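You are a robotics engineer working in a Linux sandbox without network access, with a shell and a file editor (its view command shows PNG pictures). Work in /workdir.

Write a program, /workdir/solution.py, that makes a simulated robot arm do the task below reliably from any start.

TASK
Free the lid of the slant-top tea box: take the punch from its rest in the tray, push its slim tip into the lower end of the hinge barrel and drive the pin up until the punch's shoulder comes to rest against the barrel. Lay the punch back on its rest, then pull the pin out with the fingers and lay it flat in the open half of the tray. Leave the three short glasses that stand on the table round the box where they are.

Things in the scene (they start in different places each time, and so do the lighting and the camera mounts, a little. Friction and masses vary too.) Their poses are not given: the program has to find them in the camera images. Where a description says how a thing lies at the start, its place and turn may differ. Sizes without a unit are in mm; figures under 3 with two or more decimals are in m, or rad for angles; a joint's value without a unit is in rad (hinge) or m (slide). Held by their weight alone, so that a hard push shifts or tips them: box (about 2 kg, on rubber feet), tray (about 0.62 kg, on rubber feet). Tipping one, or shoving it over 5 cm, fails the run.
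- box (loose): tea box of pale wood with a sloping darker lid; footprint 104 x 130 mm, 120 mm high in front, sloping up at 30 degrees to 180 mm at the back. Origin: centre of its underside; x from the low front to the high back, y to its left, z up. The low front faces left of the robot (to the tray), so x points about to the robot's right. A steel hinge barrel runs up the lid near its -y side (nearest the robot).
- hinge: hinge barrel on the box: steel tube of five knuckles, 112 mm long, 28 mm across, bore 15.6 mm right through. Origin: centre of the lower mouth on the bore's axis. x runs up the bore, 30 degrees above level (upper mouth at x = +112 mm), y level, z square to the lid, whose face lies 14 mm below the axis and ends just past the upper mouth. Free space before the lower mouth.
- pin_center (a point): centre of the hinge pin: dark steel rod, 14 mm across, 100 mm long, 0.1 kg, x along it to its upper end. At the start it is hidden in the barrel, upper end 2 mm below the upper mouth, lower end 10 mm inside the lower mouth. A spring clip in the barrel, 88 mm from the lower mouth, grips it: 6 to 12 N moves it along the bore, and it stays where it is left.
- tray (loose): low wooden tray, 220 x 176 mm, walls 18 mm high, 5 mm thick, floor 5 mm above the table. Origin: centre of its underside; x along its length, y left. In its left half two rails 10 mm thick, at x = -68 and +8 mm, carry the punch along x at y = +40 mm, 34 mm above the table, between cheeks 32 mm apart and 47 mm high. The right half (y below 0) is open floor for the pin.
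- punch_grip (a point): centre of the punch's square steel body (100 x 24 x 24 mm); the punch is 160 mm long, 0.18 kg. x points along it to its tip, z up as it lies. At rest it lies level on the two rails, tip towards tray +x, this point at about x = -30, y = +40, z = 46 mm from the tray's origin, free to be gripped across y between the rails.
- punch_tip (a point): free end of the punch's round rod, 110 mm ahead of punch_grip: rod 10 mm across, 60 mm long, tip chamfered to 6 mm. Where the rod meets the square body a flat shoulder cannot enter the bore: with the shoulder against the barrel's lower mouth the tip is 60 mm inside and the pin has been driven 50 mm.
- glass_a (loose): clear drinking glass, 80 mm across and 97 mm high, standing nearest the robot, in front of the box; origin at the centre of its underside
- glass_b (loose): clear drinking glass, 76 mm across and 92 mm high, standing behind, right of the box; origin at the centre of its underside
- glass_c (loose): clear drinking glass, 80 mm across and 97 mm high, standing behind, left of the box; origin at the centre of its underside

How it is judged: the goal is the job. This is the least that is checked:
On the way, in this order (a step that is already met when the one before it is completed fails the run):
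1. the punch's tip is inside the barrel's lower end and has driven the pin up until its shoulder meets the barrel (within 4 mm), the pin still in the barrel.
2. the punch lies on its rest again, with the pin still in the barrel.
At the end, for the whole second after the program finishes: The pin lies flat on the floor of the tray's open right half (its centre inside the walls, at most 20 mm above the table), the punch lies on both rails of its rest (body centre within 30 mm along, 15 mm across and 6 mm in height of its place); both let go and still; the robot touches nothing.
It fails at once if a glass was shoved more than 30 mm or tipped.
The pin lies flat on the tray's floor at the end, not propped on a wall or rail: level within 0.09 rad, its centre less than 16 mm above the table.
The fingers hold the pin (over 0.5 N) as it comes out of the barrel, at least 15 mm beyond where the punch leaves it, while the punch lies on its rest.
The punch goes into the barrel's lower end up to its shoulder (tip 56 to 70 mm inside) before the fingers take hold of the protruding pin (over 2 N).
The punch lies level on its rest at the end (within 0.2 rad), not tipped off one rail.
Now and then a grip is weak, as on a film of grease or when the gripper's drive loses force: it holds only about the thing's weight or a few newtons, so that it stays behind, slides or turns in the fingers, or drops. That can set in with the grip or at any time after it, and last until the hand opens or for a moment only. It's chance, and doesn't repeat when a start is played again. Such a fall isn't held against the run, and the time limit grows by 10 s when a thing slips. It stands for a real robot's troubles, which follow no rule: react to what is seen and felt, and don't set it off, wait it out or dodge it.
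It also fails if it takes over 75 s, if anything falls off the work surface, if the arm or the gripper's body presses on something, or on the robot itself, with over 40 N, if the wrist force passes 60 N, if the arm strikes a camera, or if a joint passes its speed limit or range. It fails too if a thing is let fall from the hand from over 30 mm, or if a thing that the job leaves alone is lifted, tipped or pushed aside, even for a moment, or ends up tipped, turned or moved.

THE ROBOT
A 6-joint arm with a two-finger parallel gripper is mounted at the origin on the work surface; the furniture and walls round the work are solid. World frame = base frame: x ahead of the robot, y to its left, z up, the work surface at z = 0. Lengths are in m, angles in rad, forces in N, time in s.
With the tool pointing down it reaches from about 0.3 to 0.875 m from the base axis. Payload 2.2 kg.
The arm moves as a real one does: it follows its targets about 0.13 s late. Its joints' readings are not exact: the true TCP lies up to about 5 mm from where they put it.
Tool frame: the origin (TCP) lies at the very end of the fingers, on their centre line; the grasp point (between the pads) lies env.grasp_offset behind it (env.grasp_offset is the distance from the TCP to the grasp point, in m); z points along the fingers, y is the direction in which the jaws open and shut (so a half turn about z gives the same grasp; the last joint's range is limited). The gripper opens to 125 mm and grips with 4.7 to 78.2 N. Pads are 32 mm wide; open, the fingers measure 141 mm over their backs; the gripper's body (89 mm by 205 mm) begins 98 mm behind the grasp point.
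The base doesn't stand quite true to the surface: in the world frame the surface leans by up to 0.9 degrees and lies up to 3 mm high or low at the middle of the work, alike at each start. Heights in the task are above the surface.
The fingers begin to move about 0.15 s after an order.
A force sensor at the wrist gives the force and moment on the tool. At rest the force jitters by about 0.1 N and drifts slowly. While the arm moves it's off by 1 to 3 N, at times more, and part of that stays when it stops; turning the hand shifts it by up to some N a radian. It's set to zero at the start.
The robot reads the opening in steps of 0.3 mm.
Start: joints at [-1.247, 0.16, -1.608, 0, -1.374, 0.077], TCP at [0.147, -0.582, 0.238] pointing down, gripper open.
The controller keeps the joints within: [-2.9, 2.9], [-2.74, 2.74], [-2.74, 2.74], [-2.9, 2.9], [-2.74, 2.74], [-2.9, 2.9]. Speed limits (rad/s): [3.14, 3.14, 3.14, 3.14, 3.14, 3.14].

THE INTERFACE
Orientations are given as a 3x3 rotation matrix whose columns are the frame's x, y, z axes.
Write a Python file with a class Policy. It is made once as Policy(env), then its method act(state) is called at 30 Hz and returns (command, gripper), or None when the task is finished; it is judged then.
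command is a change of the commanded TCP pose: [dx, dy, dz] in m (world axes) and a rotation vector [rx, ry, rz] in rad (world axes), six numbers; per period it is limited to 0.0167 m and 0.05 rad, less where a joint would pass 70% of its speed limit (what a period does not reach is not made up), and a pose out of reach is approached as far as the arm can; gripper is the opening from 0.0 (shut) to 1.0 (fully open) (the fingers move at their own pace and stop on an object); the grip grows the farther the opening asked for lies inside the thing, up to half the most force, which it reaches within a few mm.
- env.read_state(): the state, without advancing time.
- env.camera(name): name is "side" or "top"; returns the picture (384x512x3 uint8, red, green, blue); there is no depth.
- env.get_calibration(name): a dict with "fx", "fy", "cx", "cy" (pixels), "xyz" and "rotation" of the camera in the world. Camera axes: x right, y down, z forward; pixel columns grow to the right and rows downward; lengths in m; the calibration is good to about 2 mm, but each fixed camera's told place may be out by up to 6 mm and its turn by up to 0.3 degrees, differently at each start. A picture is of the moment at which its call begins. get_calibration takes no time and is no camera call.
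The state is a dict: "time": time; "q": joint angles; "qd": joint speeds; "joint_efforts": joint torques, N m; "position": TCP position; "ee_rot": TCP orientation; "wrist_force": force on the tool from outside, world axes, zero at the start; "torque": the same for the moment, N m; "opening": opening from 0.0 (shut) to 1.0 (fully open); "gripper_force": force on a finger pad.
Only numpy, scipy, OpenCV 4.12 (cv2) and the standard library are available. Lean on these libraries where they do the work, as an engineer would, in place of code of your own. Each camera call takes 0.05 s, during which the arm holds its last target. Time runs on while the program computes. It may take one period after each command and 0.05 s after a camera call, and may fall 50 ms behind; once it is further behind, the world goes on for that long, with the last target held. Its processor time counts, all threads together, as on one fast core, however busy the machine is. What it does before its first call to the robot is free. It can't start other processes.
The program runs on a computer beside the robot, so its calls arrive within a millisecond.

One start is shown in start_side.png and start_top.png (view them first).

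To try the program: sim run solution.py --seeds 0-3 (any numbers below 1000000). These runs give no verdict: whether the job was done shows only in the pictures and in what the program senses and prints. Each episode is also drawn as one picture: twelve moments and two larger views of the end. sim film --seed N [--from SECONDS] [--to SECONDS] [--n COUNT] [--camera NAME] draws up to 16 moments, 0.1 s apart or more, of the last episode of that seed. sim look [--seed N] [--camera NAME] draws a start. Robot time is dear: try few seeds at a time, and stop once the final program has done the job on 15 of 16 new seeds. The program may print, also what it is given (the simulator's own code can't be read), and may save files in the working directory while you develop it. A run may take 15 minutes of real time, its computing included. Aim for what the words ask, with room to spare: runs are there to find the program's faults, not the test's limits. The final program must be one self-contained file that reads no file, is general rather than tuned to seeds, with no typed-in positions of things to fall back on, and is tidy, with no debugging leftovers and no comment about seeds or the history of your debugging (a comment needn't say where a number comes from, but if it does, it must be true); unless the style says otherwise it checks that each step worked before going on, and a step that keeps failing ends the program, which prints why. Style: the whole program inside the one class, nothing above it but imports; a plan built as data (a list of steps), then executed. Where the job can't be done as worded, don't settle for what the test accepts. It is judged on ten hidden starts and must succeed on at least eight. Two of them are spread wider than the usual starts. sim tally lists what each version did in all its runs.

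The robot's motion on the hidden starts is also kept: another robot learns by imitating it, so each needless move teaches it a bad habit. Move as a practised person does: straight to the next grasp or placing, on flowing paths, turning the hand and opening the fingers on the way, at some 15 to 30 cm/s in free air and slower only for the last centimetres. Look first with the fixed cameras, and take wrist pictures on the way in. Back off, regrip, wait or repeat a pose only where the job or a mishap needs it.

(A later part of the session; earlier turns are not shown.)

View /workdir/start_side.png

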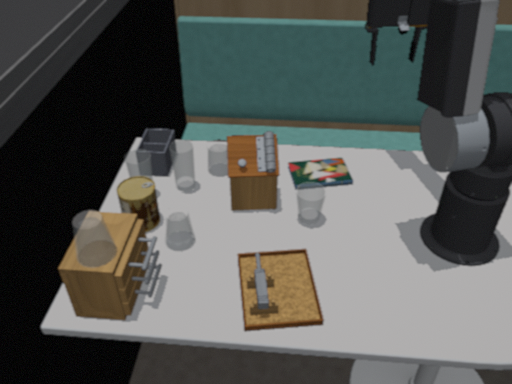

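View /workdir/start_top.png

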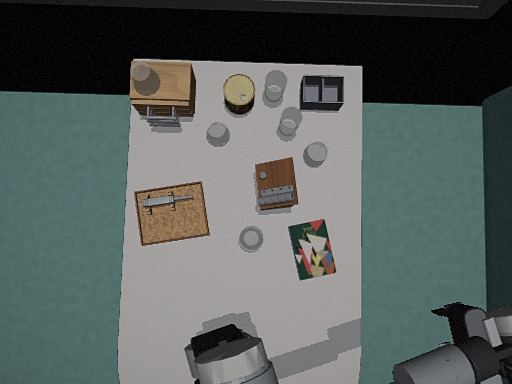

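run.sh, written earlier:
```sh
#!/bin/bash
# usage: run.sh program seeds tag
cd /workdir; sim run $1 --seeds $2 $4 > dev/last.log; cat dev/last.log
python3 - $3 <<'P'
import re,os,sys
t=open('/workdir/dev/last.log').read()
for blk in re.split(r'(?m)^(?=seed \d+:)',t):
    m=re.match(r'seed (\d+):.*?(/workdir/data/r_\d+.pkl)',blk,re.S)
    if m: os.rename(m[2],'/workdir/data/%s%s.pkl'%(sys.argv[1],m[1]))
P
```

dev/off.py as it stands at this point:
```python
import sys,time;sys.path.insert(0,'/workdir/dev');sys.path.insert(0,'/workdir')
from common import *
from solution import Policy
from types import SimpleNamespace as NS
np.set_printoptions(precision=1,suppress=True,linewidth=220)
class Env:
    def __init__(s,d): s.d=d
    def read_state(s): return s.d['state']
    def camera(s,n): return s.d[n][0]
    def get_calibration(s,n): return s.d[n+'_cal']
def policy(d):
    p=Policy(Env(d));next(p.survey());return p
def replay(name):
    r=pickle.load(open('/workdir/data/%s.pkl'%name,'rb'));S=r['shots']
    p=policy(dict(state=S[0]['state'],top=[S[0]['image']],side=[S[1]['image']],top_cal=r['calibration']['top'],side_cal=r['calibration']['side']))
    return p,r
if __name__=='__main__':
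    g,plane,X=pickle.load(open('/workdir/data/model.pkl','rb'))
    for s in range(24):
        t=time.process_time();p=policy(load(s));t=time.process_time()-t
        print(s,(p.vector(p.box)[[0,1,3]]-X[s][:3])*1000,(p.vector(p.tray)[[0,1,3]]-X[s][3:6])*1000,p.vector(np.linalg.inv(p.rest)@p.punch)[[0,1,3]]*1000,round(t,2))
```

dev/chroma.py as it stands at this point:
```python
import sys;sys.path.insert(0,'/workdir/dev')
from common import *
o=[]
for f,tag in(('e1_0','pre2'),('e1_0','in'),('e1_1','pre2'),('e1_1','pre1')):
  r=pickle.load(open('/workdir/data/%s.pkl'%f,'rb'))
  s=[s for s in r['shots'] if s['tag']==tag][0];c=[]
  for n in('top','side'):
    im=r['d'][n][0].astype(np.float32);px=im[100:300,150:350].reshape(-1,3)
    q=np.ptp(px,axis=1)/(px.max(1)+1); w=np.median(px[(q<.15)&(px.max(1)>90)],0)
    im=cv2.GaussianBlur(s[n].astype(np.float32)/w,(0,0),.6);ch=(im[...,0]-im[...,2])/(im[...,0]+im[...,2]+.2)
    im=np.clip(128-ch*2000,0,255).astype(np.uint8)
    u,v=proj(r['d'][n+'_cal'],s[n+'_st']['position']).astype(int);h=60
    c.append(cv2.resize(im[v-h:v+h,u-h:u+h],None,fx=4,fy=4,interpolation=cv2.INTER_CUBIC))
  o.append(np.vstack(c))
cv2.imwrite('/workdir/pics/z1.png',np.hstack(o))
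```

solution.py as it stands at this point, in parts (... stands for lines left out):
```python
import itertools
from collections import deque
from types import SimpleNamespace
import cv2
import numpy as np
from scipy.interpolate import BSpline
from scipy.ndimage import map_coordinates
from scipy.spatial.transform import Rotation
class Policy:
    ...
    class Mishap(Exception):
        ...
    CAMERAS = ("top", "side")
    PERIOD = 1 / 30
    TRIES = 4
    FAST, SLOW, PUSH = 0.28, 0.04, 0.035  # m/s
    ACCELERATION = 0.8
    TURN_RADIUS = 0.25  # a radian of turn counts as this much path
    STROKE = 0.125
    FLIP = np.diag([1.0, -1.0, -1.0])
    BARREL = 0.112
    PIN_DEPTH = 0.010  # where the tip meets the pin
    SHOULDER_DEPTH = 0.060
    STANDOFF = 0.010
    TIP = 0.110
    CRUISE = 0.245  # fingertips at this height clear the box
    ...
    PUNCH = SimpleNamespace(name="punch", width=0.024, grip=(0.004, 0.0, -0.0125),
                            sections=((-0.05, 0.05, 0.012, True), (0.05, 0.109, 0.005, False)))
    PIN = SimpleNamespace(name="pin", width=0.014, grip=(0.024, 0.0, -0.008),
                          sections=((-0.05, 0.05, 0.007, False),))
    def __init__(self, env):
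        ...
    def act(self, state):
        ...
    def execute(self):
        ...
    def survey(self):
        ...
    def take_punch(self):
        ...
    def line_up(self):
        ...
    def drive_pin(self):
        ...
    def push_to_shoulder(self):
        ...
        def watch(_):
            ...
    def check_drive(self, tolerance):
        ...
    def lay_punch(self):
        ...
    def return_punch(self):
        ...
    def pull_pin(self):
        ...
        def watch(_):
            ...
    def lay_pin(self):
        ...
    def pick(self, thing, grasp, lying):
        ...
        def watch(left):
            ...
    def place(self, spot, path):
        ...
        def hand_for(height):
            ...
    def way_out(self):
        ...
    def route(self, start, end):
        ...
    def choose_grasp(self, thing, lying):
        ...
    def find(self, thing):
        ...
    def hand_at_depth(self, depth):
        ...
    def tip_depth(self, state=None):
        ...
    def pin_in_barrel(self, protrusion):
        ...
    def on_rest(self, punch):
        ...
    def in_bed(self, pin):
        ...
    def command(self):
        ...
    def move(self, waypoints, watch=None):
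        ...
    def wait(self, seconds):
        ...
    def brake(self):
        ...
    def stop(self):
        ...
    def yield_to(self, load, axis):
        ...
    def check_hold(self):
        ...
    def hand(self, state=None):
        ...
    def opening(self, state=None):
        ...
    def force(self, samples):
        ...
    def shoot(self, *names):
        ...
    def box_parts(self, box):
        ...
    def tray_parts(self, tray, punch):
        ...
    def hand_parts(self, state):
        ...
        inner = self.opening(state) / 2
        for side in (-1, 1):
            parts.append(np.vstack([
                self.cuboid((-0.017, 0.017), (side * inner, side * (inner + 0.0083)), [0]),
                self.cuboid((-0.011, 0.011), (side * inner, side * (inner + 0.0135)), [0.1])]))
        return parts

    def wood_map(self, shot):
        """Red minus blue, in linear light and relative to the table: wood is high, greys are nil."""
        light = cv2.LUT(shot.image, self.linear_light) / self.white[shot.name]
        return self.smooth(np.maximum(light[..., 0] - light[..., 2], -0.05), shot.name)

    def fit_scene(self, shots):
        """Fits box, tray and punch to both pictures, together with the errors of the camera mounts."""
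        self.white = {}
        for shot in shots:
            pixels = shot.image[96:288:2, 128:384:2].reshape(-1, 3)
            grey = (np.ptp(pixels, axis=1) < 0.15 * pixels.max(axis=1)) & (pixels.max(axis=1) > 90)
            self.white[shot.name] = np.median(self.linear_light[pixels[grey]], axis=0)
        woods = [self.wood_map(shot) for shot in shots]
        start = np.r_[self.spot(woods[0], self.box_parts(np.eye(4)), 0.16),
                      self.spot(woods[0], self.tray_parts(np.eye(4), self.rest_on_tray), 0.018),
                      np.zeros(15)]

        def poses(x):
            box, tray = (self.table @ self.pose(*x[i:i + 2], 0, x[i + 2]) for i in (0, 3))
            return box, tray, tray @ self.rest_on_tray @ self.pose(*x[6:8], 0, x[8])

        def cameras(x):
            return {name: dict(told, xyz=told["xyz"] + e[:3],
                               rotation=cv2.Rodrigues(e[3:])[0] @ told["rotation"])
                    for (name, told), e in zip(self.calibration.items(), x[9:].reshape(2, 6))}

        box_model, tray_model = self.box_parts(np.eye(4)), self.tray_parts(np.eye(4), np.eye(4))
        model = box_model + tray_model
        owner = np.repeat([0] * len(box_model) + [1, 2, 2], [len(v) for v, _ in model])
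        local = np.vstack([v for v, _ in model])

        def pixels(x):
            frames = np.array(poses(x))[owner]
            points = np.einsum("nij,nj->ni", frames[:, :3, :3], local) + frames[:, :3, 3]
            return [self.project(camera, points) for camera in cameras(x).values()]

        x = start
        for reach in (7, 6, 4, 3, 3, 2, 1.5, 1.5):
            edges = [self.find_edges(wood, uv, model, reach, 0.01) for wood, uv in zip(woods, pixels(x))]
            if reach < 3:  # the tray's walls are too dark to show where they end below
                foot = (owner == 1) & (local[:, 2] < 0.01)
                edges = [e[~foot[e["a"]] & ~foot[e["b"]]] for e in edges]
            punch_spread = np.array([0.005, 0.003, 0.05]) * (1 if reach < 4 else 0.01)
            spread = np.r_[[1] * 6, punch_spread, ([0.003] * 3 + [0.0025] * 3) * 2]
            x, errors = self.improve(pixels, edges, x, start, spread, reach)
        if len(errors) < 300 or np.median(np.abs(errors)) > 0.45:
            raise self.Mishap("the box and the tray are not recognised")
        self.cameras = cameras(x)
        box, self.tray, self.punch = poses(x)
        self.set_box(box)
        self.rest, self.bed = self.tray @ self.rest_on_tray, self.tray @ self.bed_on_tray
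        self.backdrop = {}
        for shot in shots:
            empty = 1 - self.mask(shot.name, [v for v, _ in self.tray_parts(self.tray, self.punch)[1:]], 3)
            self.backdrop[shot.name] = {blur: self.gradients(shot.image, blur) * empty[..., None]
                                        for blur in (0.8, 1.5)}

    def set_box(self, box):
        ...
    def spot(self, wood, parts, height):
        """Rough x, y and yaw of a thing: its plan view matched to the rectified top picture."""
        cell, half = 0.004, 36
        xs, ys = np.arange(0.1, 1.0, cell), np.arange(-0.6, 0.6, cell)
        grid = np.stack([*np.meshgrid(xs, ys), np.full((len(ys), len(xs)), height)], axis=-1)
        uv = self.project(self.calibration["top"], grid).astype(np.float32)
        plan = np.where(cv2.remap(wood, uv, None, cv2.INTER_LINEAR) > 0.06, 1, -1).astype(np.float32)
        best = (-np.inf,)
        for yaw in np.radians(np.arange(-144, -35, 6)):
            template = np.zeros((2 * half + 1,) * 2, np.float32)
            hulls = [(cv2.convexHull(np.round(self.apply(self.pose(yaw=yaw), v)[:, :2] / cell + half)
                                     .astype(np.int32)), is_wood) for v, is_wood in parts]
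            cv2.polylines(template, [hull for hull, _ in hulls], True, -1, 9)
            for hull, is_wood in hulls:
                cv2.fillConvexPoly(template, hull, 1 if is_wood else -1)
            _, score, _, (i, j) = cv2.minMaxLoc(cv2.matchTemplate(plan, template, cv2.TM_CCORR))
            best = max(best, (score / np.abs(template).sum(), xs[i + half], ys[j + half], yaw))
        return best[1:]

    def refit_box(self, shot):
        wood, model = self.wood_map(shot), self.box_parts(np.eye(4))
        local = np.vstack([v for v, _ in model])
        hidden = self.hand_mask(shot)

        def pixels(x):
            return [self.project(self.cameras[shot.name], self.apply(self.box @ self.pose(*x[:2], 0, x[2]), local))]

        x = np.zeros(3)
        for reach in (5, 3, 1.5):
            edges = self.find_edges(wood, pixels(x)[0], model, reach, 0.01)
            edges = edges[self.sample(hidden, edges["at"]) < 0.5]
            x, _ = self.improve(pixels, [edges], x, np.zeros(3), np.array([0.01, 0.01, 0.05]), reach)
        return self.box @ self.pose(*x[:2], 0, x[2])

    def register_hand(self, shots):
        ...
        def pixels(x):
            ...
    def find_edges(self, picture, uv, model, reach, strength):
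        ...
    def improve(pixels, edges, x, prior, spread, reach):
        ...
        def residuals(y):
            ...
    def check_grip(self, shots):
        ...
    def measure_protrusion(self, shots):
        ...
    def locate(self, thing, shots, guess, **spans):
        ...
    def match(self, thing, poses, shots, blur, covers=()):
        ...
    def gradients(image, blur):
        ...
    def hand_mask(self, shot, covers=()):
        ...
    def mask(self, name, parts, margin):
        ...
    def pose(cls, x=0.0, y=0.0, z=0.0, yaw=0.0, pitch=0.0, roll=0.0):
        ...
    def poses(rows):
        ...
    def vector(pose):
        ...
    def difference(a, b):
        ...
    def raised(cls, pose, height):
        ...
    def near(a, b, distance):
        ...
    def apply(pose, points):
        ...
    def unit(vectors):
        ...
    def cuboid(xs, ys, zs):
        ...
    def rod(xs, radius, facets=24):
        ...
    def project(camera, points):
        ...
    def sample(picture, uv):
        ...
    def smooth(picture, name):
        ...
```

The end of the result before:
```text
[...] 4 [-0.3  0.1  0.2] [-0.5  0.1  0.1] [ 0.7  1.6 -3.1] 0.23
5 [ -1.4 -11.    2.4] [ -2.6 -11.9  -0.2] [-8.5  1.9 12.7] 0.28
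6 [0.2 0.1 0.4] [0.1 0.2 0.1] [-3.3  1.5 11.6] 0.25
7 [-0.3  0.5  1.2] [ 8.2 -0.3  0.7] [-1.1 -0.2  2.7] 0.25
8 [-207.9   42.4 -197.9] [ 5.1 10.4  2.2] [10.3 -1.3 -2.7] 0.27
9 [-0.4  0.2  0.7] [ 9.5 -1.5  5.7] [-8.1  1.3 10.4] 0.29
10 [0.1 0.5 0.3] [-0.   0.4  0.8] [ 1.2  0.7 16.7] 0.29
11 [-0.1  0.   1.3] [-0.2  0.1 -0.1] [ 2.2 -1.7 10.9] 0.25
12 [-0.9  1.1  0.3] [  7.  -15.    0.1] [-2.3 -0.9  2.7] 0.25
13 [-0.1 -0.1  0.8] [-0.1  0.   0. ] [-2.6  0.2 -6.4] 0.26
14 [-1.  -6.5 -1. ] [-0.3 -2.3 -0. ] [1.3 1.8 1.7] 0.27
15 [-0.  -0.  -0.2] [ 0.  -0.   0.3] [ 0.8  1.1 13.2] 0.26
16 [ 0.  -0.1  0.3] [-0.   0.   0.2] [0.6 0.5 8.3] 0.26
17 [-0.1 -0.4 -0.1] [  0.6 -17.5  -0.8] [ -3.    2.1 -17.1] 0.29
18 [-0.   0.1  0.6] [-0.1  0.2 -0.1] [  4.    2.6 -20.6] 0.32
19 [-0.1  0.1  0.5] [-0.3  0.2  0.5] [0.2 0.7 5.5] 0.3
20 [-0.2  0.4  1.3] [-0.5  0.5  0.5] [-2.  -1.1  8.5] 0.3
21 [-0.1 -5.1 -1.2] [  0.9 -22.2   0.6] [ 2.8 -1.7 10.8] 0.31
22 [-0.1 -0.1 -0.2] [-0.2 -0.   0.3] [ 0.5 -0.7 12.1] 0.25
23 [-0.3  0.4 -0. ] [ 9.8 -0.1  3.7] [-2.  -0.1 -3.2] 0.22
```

```bash
cd /workdir; python3 - <<'E'
s=open('solution.py').read()
s=s.replace('''    def wood_map(self, shot):
        """Red minus blue, in linear light and relative to the table: wood is high, greys are nil."""
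        light = cv2.LUT(shot.image, self.linear_light) / self.white[shot.name]
        return self.smooth(np.maximum(light[..., 0] - light[..., 2], -0.05), shot.name)
''','''    def wood_maps(self, shot):
        """Two pictures in which wood is high and greys are nil.

        The first ignores shade and suits a rough fit; the second is linear in the light, so that
        blur does not shift its edges.
        """
        red, _, blue = cv2.split(cv2.LUT(shot.image, self.linear_light) / self.white[shot.name])
        return (self.smooth(np.clip((red - blue) / (red + blue + 0.02), 0, 0.45), shot.name),
                self.smooth(np.maximum(red - blue, -0.05), shot.name))
''')
s=s.replace("woods = [self.wood_map(shot) for shot in shots]","rough, fine = zip(*(self.wood_maps(shot) for shot in shots))").replace("self.spot(woods[0]","self.spot(rough[0]")
s=s.replace('''        for reach in (7, 6, 4, 3, 3, 2, 1.5, 1.5):
            edges''','''        for reach in (7, 6, 4, 3, 3, 2, 1.5, 1.5):
            woods = rough if reach > 2 else fine
            edges''')
s=s.replace("cv2.INTER_LINEAR) > 0.06, 1, -1)","cv2.INTER_LINEAR) > 0.22, 1, -1)")
s=s.replace("wood, model = self.wood_map(shot), self","(rough, fine), model = self.wood_maps(shot), self").replace("edges = self.find_edges(wood, pixels(x)[0]","edges = self.find_edges(rough if reach > 2 else fine, pixels(x)[0]")
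open('solution.py','w').write(s)
E
OMP_NUM_THREADS=1 python3 dev/off.py
OMP_NUM_THREADS=1 python3 - <<'E'
import sys;sys.path.insert(0,'/workdir/dev')
from off import *
class P(Policy):
    def spot(s,wood,parts,h):
        real=cv2.minMaxLoc;L=[]
        def f(m): L.append(m);return real(m)
        cv2.minMaxLoc=f;o=super().spot(wood,parts,h);cv2.minMaxLoc=real
        m=np.max(L,0);_,a,_,c=real(m);cv2.circle(m,c,20,-1e9,-1);print('%.0f/%.0f'%(a,m.max()),end=' ');s.o=getattr(s,'o',[])+list(o);return o
for k in range(24):
    p=P(Env(load(k)));next(p.survey());print((np.array(p.o)-np.r_[p.vector(p.box)[[0,1,3]],p.vector(p.tray)[[0,1,3]]])*1000)
E
```

```text
0 [-0.1  0.3  0.9] [-0.3  0.2  0.3] [  3.7  -1.  -14.6] 0.26
1 [ 0.4 -0.6  0.4] [ 0.2 -0.4  0.2] [-1.   1.  -1.5] 0.23
2 [-0.1  0.1 -0.2] [-0.3  0.2  0.2] [0.2 0.4 7.2] 0.23
3 [-0.1  0.5  0.6] [-0.3  0.6  0.1] [-0.3 -0.5 19.7] 0.23
4 [-0.2  0.1 -0.2] [-0.4  0.1  0.2] [ 0.7  1.5 -3.2] 0.23
5 [ -1.6 -11.2   2.7] [-1.9 -3.5 -1.6] [ 0.   1.8 13.9] 0.23
6 [0.1 0.1 0.2] [0.1 0.2 0. ] [-3.2  1.5 12. ] 0.23
7 [-0.2  0.4  1.6] [ 8.3 -0.4  0.7] [-1.2 -0.2  2. ] 0.26
8 [ 2.3 -6.9  2.1] [4.1 2.6 2.2] [-1.9 -1.1 -2. ] 0.27
9 [-1.  -6.2 -2.5] [ 9.6 -3.6  4.9] [-3.   1.3 10.9] 0.28
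10 [-0.   0.5  0.6] [-0.1  0.4  1. ] [ 1.1  0.8 16.1] 0.28
11 [-0.1  0.1  1.3] [-0.2  0.2 -0. ] [ 2.2 -1.7 11. ] 0.27
12 [-1.  1.  1.] [  6.9 -15.1  -0.4] [-2.2 -1.   3.4] 0.28
13 [-0.1 -0.   0.7] [-0.1  0.1 -0. ] [-2.6  0.2 -6.1] 0.29
14 [-1.1 -6.5 -1.2] [-0.3 -2.3  0.3] [1.5 1.8 0.8] 0.29
15 [-0.1 -0.1 -0.2] [-0.1 -0.1  0.3] [ 0.8  1.1 12.7] 0.3
16 [ 0.1 -0.1  0.3] [-0.  -0.   0.2] [0.6 0.5 8.3] 0.3
17 [-0.1 -0.4 -0.5] [  0.5 -17.6  -1. ] [ -3.    2.1 -16.5] 0.29
18 [0.  0.1 0.8] [-0.1  0.2 -0.2] [  4.    2.6 -20.7] 0.31
19 [-0.2  0.1  0.1] [-0.3  0.1  0.4] [0.1 0.7 5. ] 0.3
20 [-0.2  0.4  1.6] [-0.5  0.5  0.6] [-2.  -1.1  8.4] 0.28
21 [-0.1 -5.2 -1. ] [  0.9 -22.2   0.5] [ 2.8 -1.7 11.1] 0.28
22 [-0.1 -0.  -0.1] [-0.2  0.   0.2] [ 0.4 -0.8 13.1] 0.23
23 [-0.4  0.5  0. ] [ 9.7 -0.   3.9] [-1.9 -0.1 -3.4] 0.22
1381/1090 3293/1469 [  0.   -0.2 -22.    4.2   3.3 -11.4]
1439/1048 3179/1720 [ -5.3   7.4  49.9   1.4  12.4 -15.6]
1414/1045 3199/1399 [-3.5 -1.1 37.9  2.5  0.1 34.4]
1461/1096 3235/1602 [-2.8 -1.8 59.5  0.3  0.8 -8.1]
1324/1061 3235/1793 [-5.6  3.2 44.4 -0.2  5.8  8.9]
1334/1102 3249/1617 [-2.9  2.4 20.7  2.1  0.5  2.4]
1436/1080 3091/1593 [ -1.9  -2.8  75.4   2.5  -0.8 -34.6]
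1396/1092 3241/1469 [ -0.4  -1.4  55.3   2.9  -0.1 -20. ]
1401/1069 3245/1633 [-1.4  4.  40.5 -0.   6.  -7.2]
1339/1056 3155/1417 [ -0.4  -1.3  42.8   4.9  -1.6 -39.1]
1352/1097 3177/1612 [ -2.1   0.9   4.6   1.2   1.  -41.1]
1407/1090 3357/1845 [-14.2   0.  -32.2  -8.6   2.6  -8.1]
1364/1085 3185/1511 [ -0.3   1.5  87.1   2.9   6.4 -16.6]
1378/1126 3265/1467 [  0.7   3.6  37.5   7.7   2.8 -21.3]
1353/1070 3165/1616 [ -5.6   4.1  98.3  -3.4   7.5 -38.5]
1391/1093 3179/1546 [ -2.1   2.6 -40.8   3.6   1.5 -32.7]
1335/1040 3187/1652 [ -7.   -0.  -14.6  -1.4  -1.4   9.9]
1396/1102 3103/1721 [ -1.5   3.2 -25.3   2.4   6.9 -41.5]
1353/1077 3175/1579 [ -4.8   3.9 -61.2   3.3   4.3   9.9]
1397/1071 3193/1509 [ -6.    6.3 -53.3   1.2   7.5  21.9]
1478/1080 3249/1680 [ -7.5   2.5 -14.2  -6.5   1.9 -18.3]
1398/1104 3245/1281 [ 8.1  9.5 33.7  8.5 10.7 34.1]
1429/1083 3225/1601 [ -2.5  -0.8  15.8   2.2   2.9 -29.3]
1356/1067 3165/1499 [ -3.   -0.7  21.2   4.9  -0.9 -45.6]
```

```bash
cd /workdir; sed -i 's/cv2.fillConvexPoly(template, hull, 1 if is_wood else -1)/cv2.fillConvexPoly(template, hull, 1 if is_wood else -2)/' solution.py
OMP_NUM_THREADS=1 python3 - <<'E'
import sys;sys.path.insert(0,'/workdir/dev')
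from off import *
o=[]
for k in (5,8,12,21):
    d=load(k);p=policy(d);c=[];Z=4
    for n in p.CAMERAS:
        im=cv2.resize(d[n][0][:,:,::-1],None,fx=Z,fy=Z,interpolation=cv2.INTER_CUBIC)
        for V,_ in p.box_parts(p.box)+p.tray_parts(p.tray,p.punch): cv2.polylines(im,[cv2.convexHull(np.round((proj(p.cameras[n],V)+.5)*Z-.5).astype(np.int32))],True,(0,255,0),1)
        c.append(im[125*Z:245*Z,130*Z:330*Z] if n=='top' else im[130*Z:330*Z,150*Z:350*Z])
    o.append(np.vstack(c))
cv2.imwrite('pics/z1.png',cv2.resize(np.hstack(o),None,fx=.7,fy=.7,interpolation=cv2.INTER_AREA))
E
cat > dev/go.sh <<'E'
#!/bin/bash
cd /workdir; cat solution.py dev/wrap.py $3 > dev/_run.py; dev/run.sh dev/_run.py $1 $2
E
chmod +x dev/go.sh; dev/go.sh 0-3 a
```

View /workdir/pics/z1.png

```text
seed 0: ran (22.68 s, 0.05 s of it while the program computed)
  peaks (forces smoothed over 0.04 s; joint_speed as a share of its limit): {'wrist_N': 43.49, 'joint_speed': 0.26}
  printed:
    0.00 survey the scene
    0.18 take the punch
       offset [-0.8 -3.8 -2.4]
    4.85 line up with the bore
       offset [-0.6 -3.4 -2. ]
    6.62 drive the pin
       box [ 0.3 -0.   1.3]   protr 10.0 expect 10.1
       box [ 0.2 -0.1 -1.9]   protr 20.5 expect 23.8
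       box [ 0.1 -0.1 -2.5]   protr 36.5 expect 37.5
       box [ 0.2 -0.1 -0.9]   protr 46.5 expect 49.9
    9.27 lay the punch back
       locate punch [  1.   -0.5  -0.5  -7.5 -30. ] 0.173
    12.35 pull the pin
       offset [-0.7 -3.1 -1.8]
    16.88 lay the pin down
       locate pin [  5.5  -1.5  -2.  -30.   20. ] 0.262
    21.2 s: the punch is on its rest and the pin lies in the tray.
    /workdir/data/r_1799226655643513612.pkl
seed 1: ran (22.37 s, 0.1 s of it while the program computed)
  peaks (forces smoothed over 0.04 s; joint_speed as a share of its limit): {'wrist_N': 45.49, 'joint_speed': 0.24}
  printed:
    0.00 survey the scene
    0.23 take the punch
       offset [-3.1 -3.6 -2.4]
    4.93 line up with the bore
       offset [-4.  -3.1 -1.4]
    6.67 drive the pin
       box [ 0.3 -0.   7.1]   protr 9.0 expect 10.5
       box [0.1 0.  4.6]   protr 19.0 expect 23.7
       box [0.1 0.  4.8]   protr 36.0 expect 37.4
       box [ 0.1 -0.   4.9]   protr 46.5 expect 49.6
    9.32 lay the punch back
       locate punch [ -0.    0.    2.5   0.  -10. ] 0.212
    12.37 pull the pin
       offset [-4.1 -1.7 -1.3]
    16.73 lay the pin down
       locate pin [  4.5  -0.5  -2.  -30.   20. ] 0.274
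    20.9 s: the punch is on its rest and the pin lies in the tray.
    /workdir/data/r_1799226653413364648.pkl
seed 2: ran (23.06 s, 0.16 s of it while the program computed)
  peaks (forces smoothed over 0.04 s; joint_speed as a share of its limit): {'wrist_N': 45.84, 'joint_speed': 0.26}
  printed:
    0.00 survey the scene
    0.29 take the punch
       offset [ 4.1 -1.5 -1.6]
    5.33 line up with the bore
       offset [ 4.3 -1.2 -0.9]
    7.06 drive the pin
       box [0.3 0.  1. ]   protr 11.0 expect 10.6
       box [ 0.2 -0.  -0.9]   protr 21.0 expect 23.8
       box [ 0.2 -0.  -1.2]   protr 37.5 expect 37.4
       box [ 0.3 -0.  -1.3]   protr 48.5 expect 49.7
    9.71 lay the punch back
       locate punch [  0.5  -0.5   1.5  -0.  -30. ] 0.165
    12.79 pull the pin
       offset [ 3.9 -0.5 -0.9]
    17.29 lay the pin down
       locate pin [ -5.   40.    1.5 120.   20. ] 0.253
    21.6 s: could not lay the pin down: the pin does not lie in the open half of the tray
    21.56 lay the pin down
    21.6 s: could not lay the pin down: not found
    21.56 lay the pin down
    21.6 s: could not lay the pin down: not found
    21.56 lay the pin down
    21.6 s: could not lay the pin down: not found
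    Giving up after 4 tries to lay the pin down.
    /workdir/data/r_1799226664470268615.pkl
seed 3: ran (23.15 s, 0.12 s of it while the program computed)
  peaks (forces smoothed over 0.04 s; joint_speed as a share of its limit): {'wrist_N': 42.08, 'joint_speed': 0.23}
  printed:
    0.00 survey the scene
    0.25 take the punch
       offset [-0.3 -6.1 -3. ]
    4.95 line up with the bore
       offset [-0.9 -6.5 -1.9]
    6.88 drive the pin
       box [0.3 0.2 4.4]   protr 8.5 expect 10.6
       box [0.3 0.2 2.9]   protr 20.0 expect 23.7
       box [0.3 0.2 2. ]   protr 36.0 expect 37.5
       box [0.2 0.2 2.8]   protr 47.0 expect 49.7
    9.53 lay the punch back
       locate punch [ 0.5 -0.5 -0.5  7.5 30. ] 0.186
    12.75 pull the pin
       offset [-1.  -5.8 -1.1]
    17.35 lay the pin down
       locate pin [  4.5   0.   -2.  -15.   20. ] 0.263
    21.6 s: the punch is on its rest and the pin lies in the tray.
    /workdir/data/r_1799226655041885422.pkl
seed 0 drawn, picture: /workdir/pics/film_32_0.png
seed 1 drawn, picture: /workdir/pics/film_32_1.png
seed 2 drawn, picture: /workdir/pics/film_32_2.png
seed 3 drawn, picture: /workdir/pics/film_32_3.png
4 run
```

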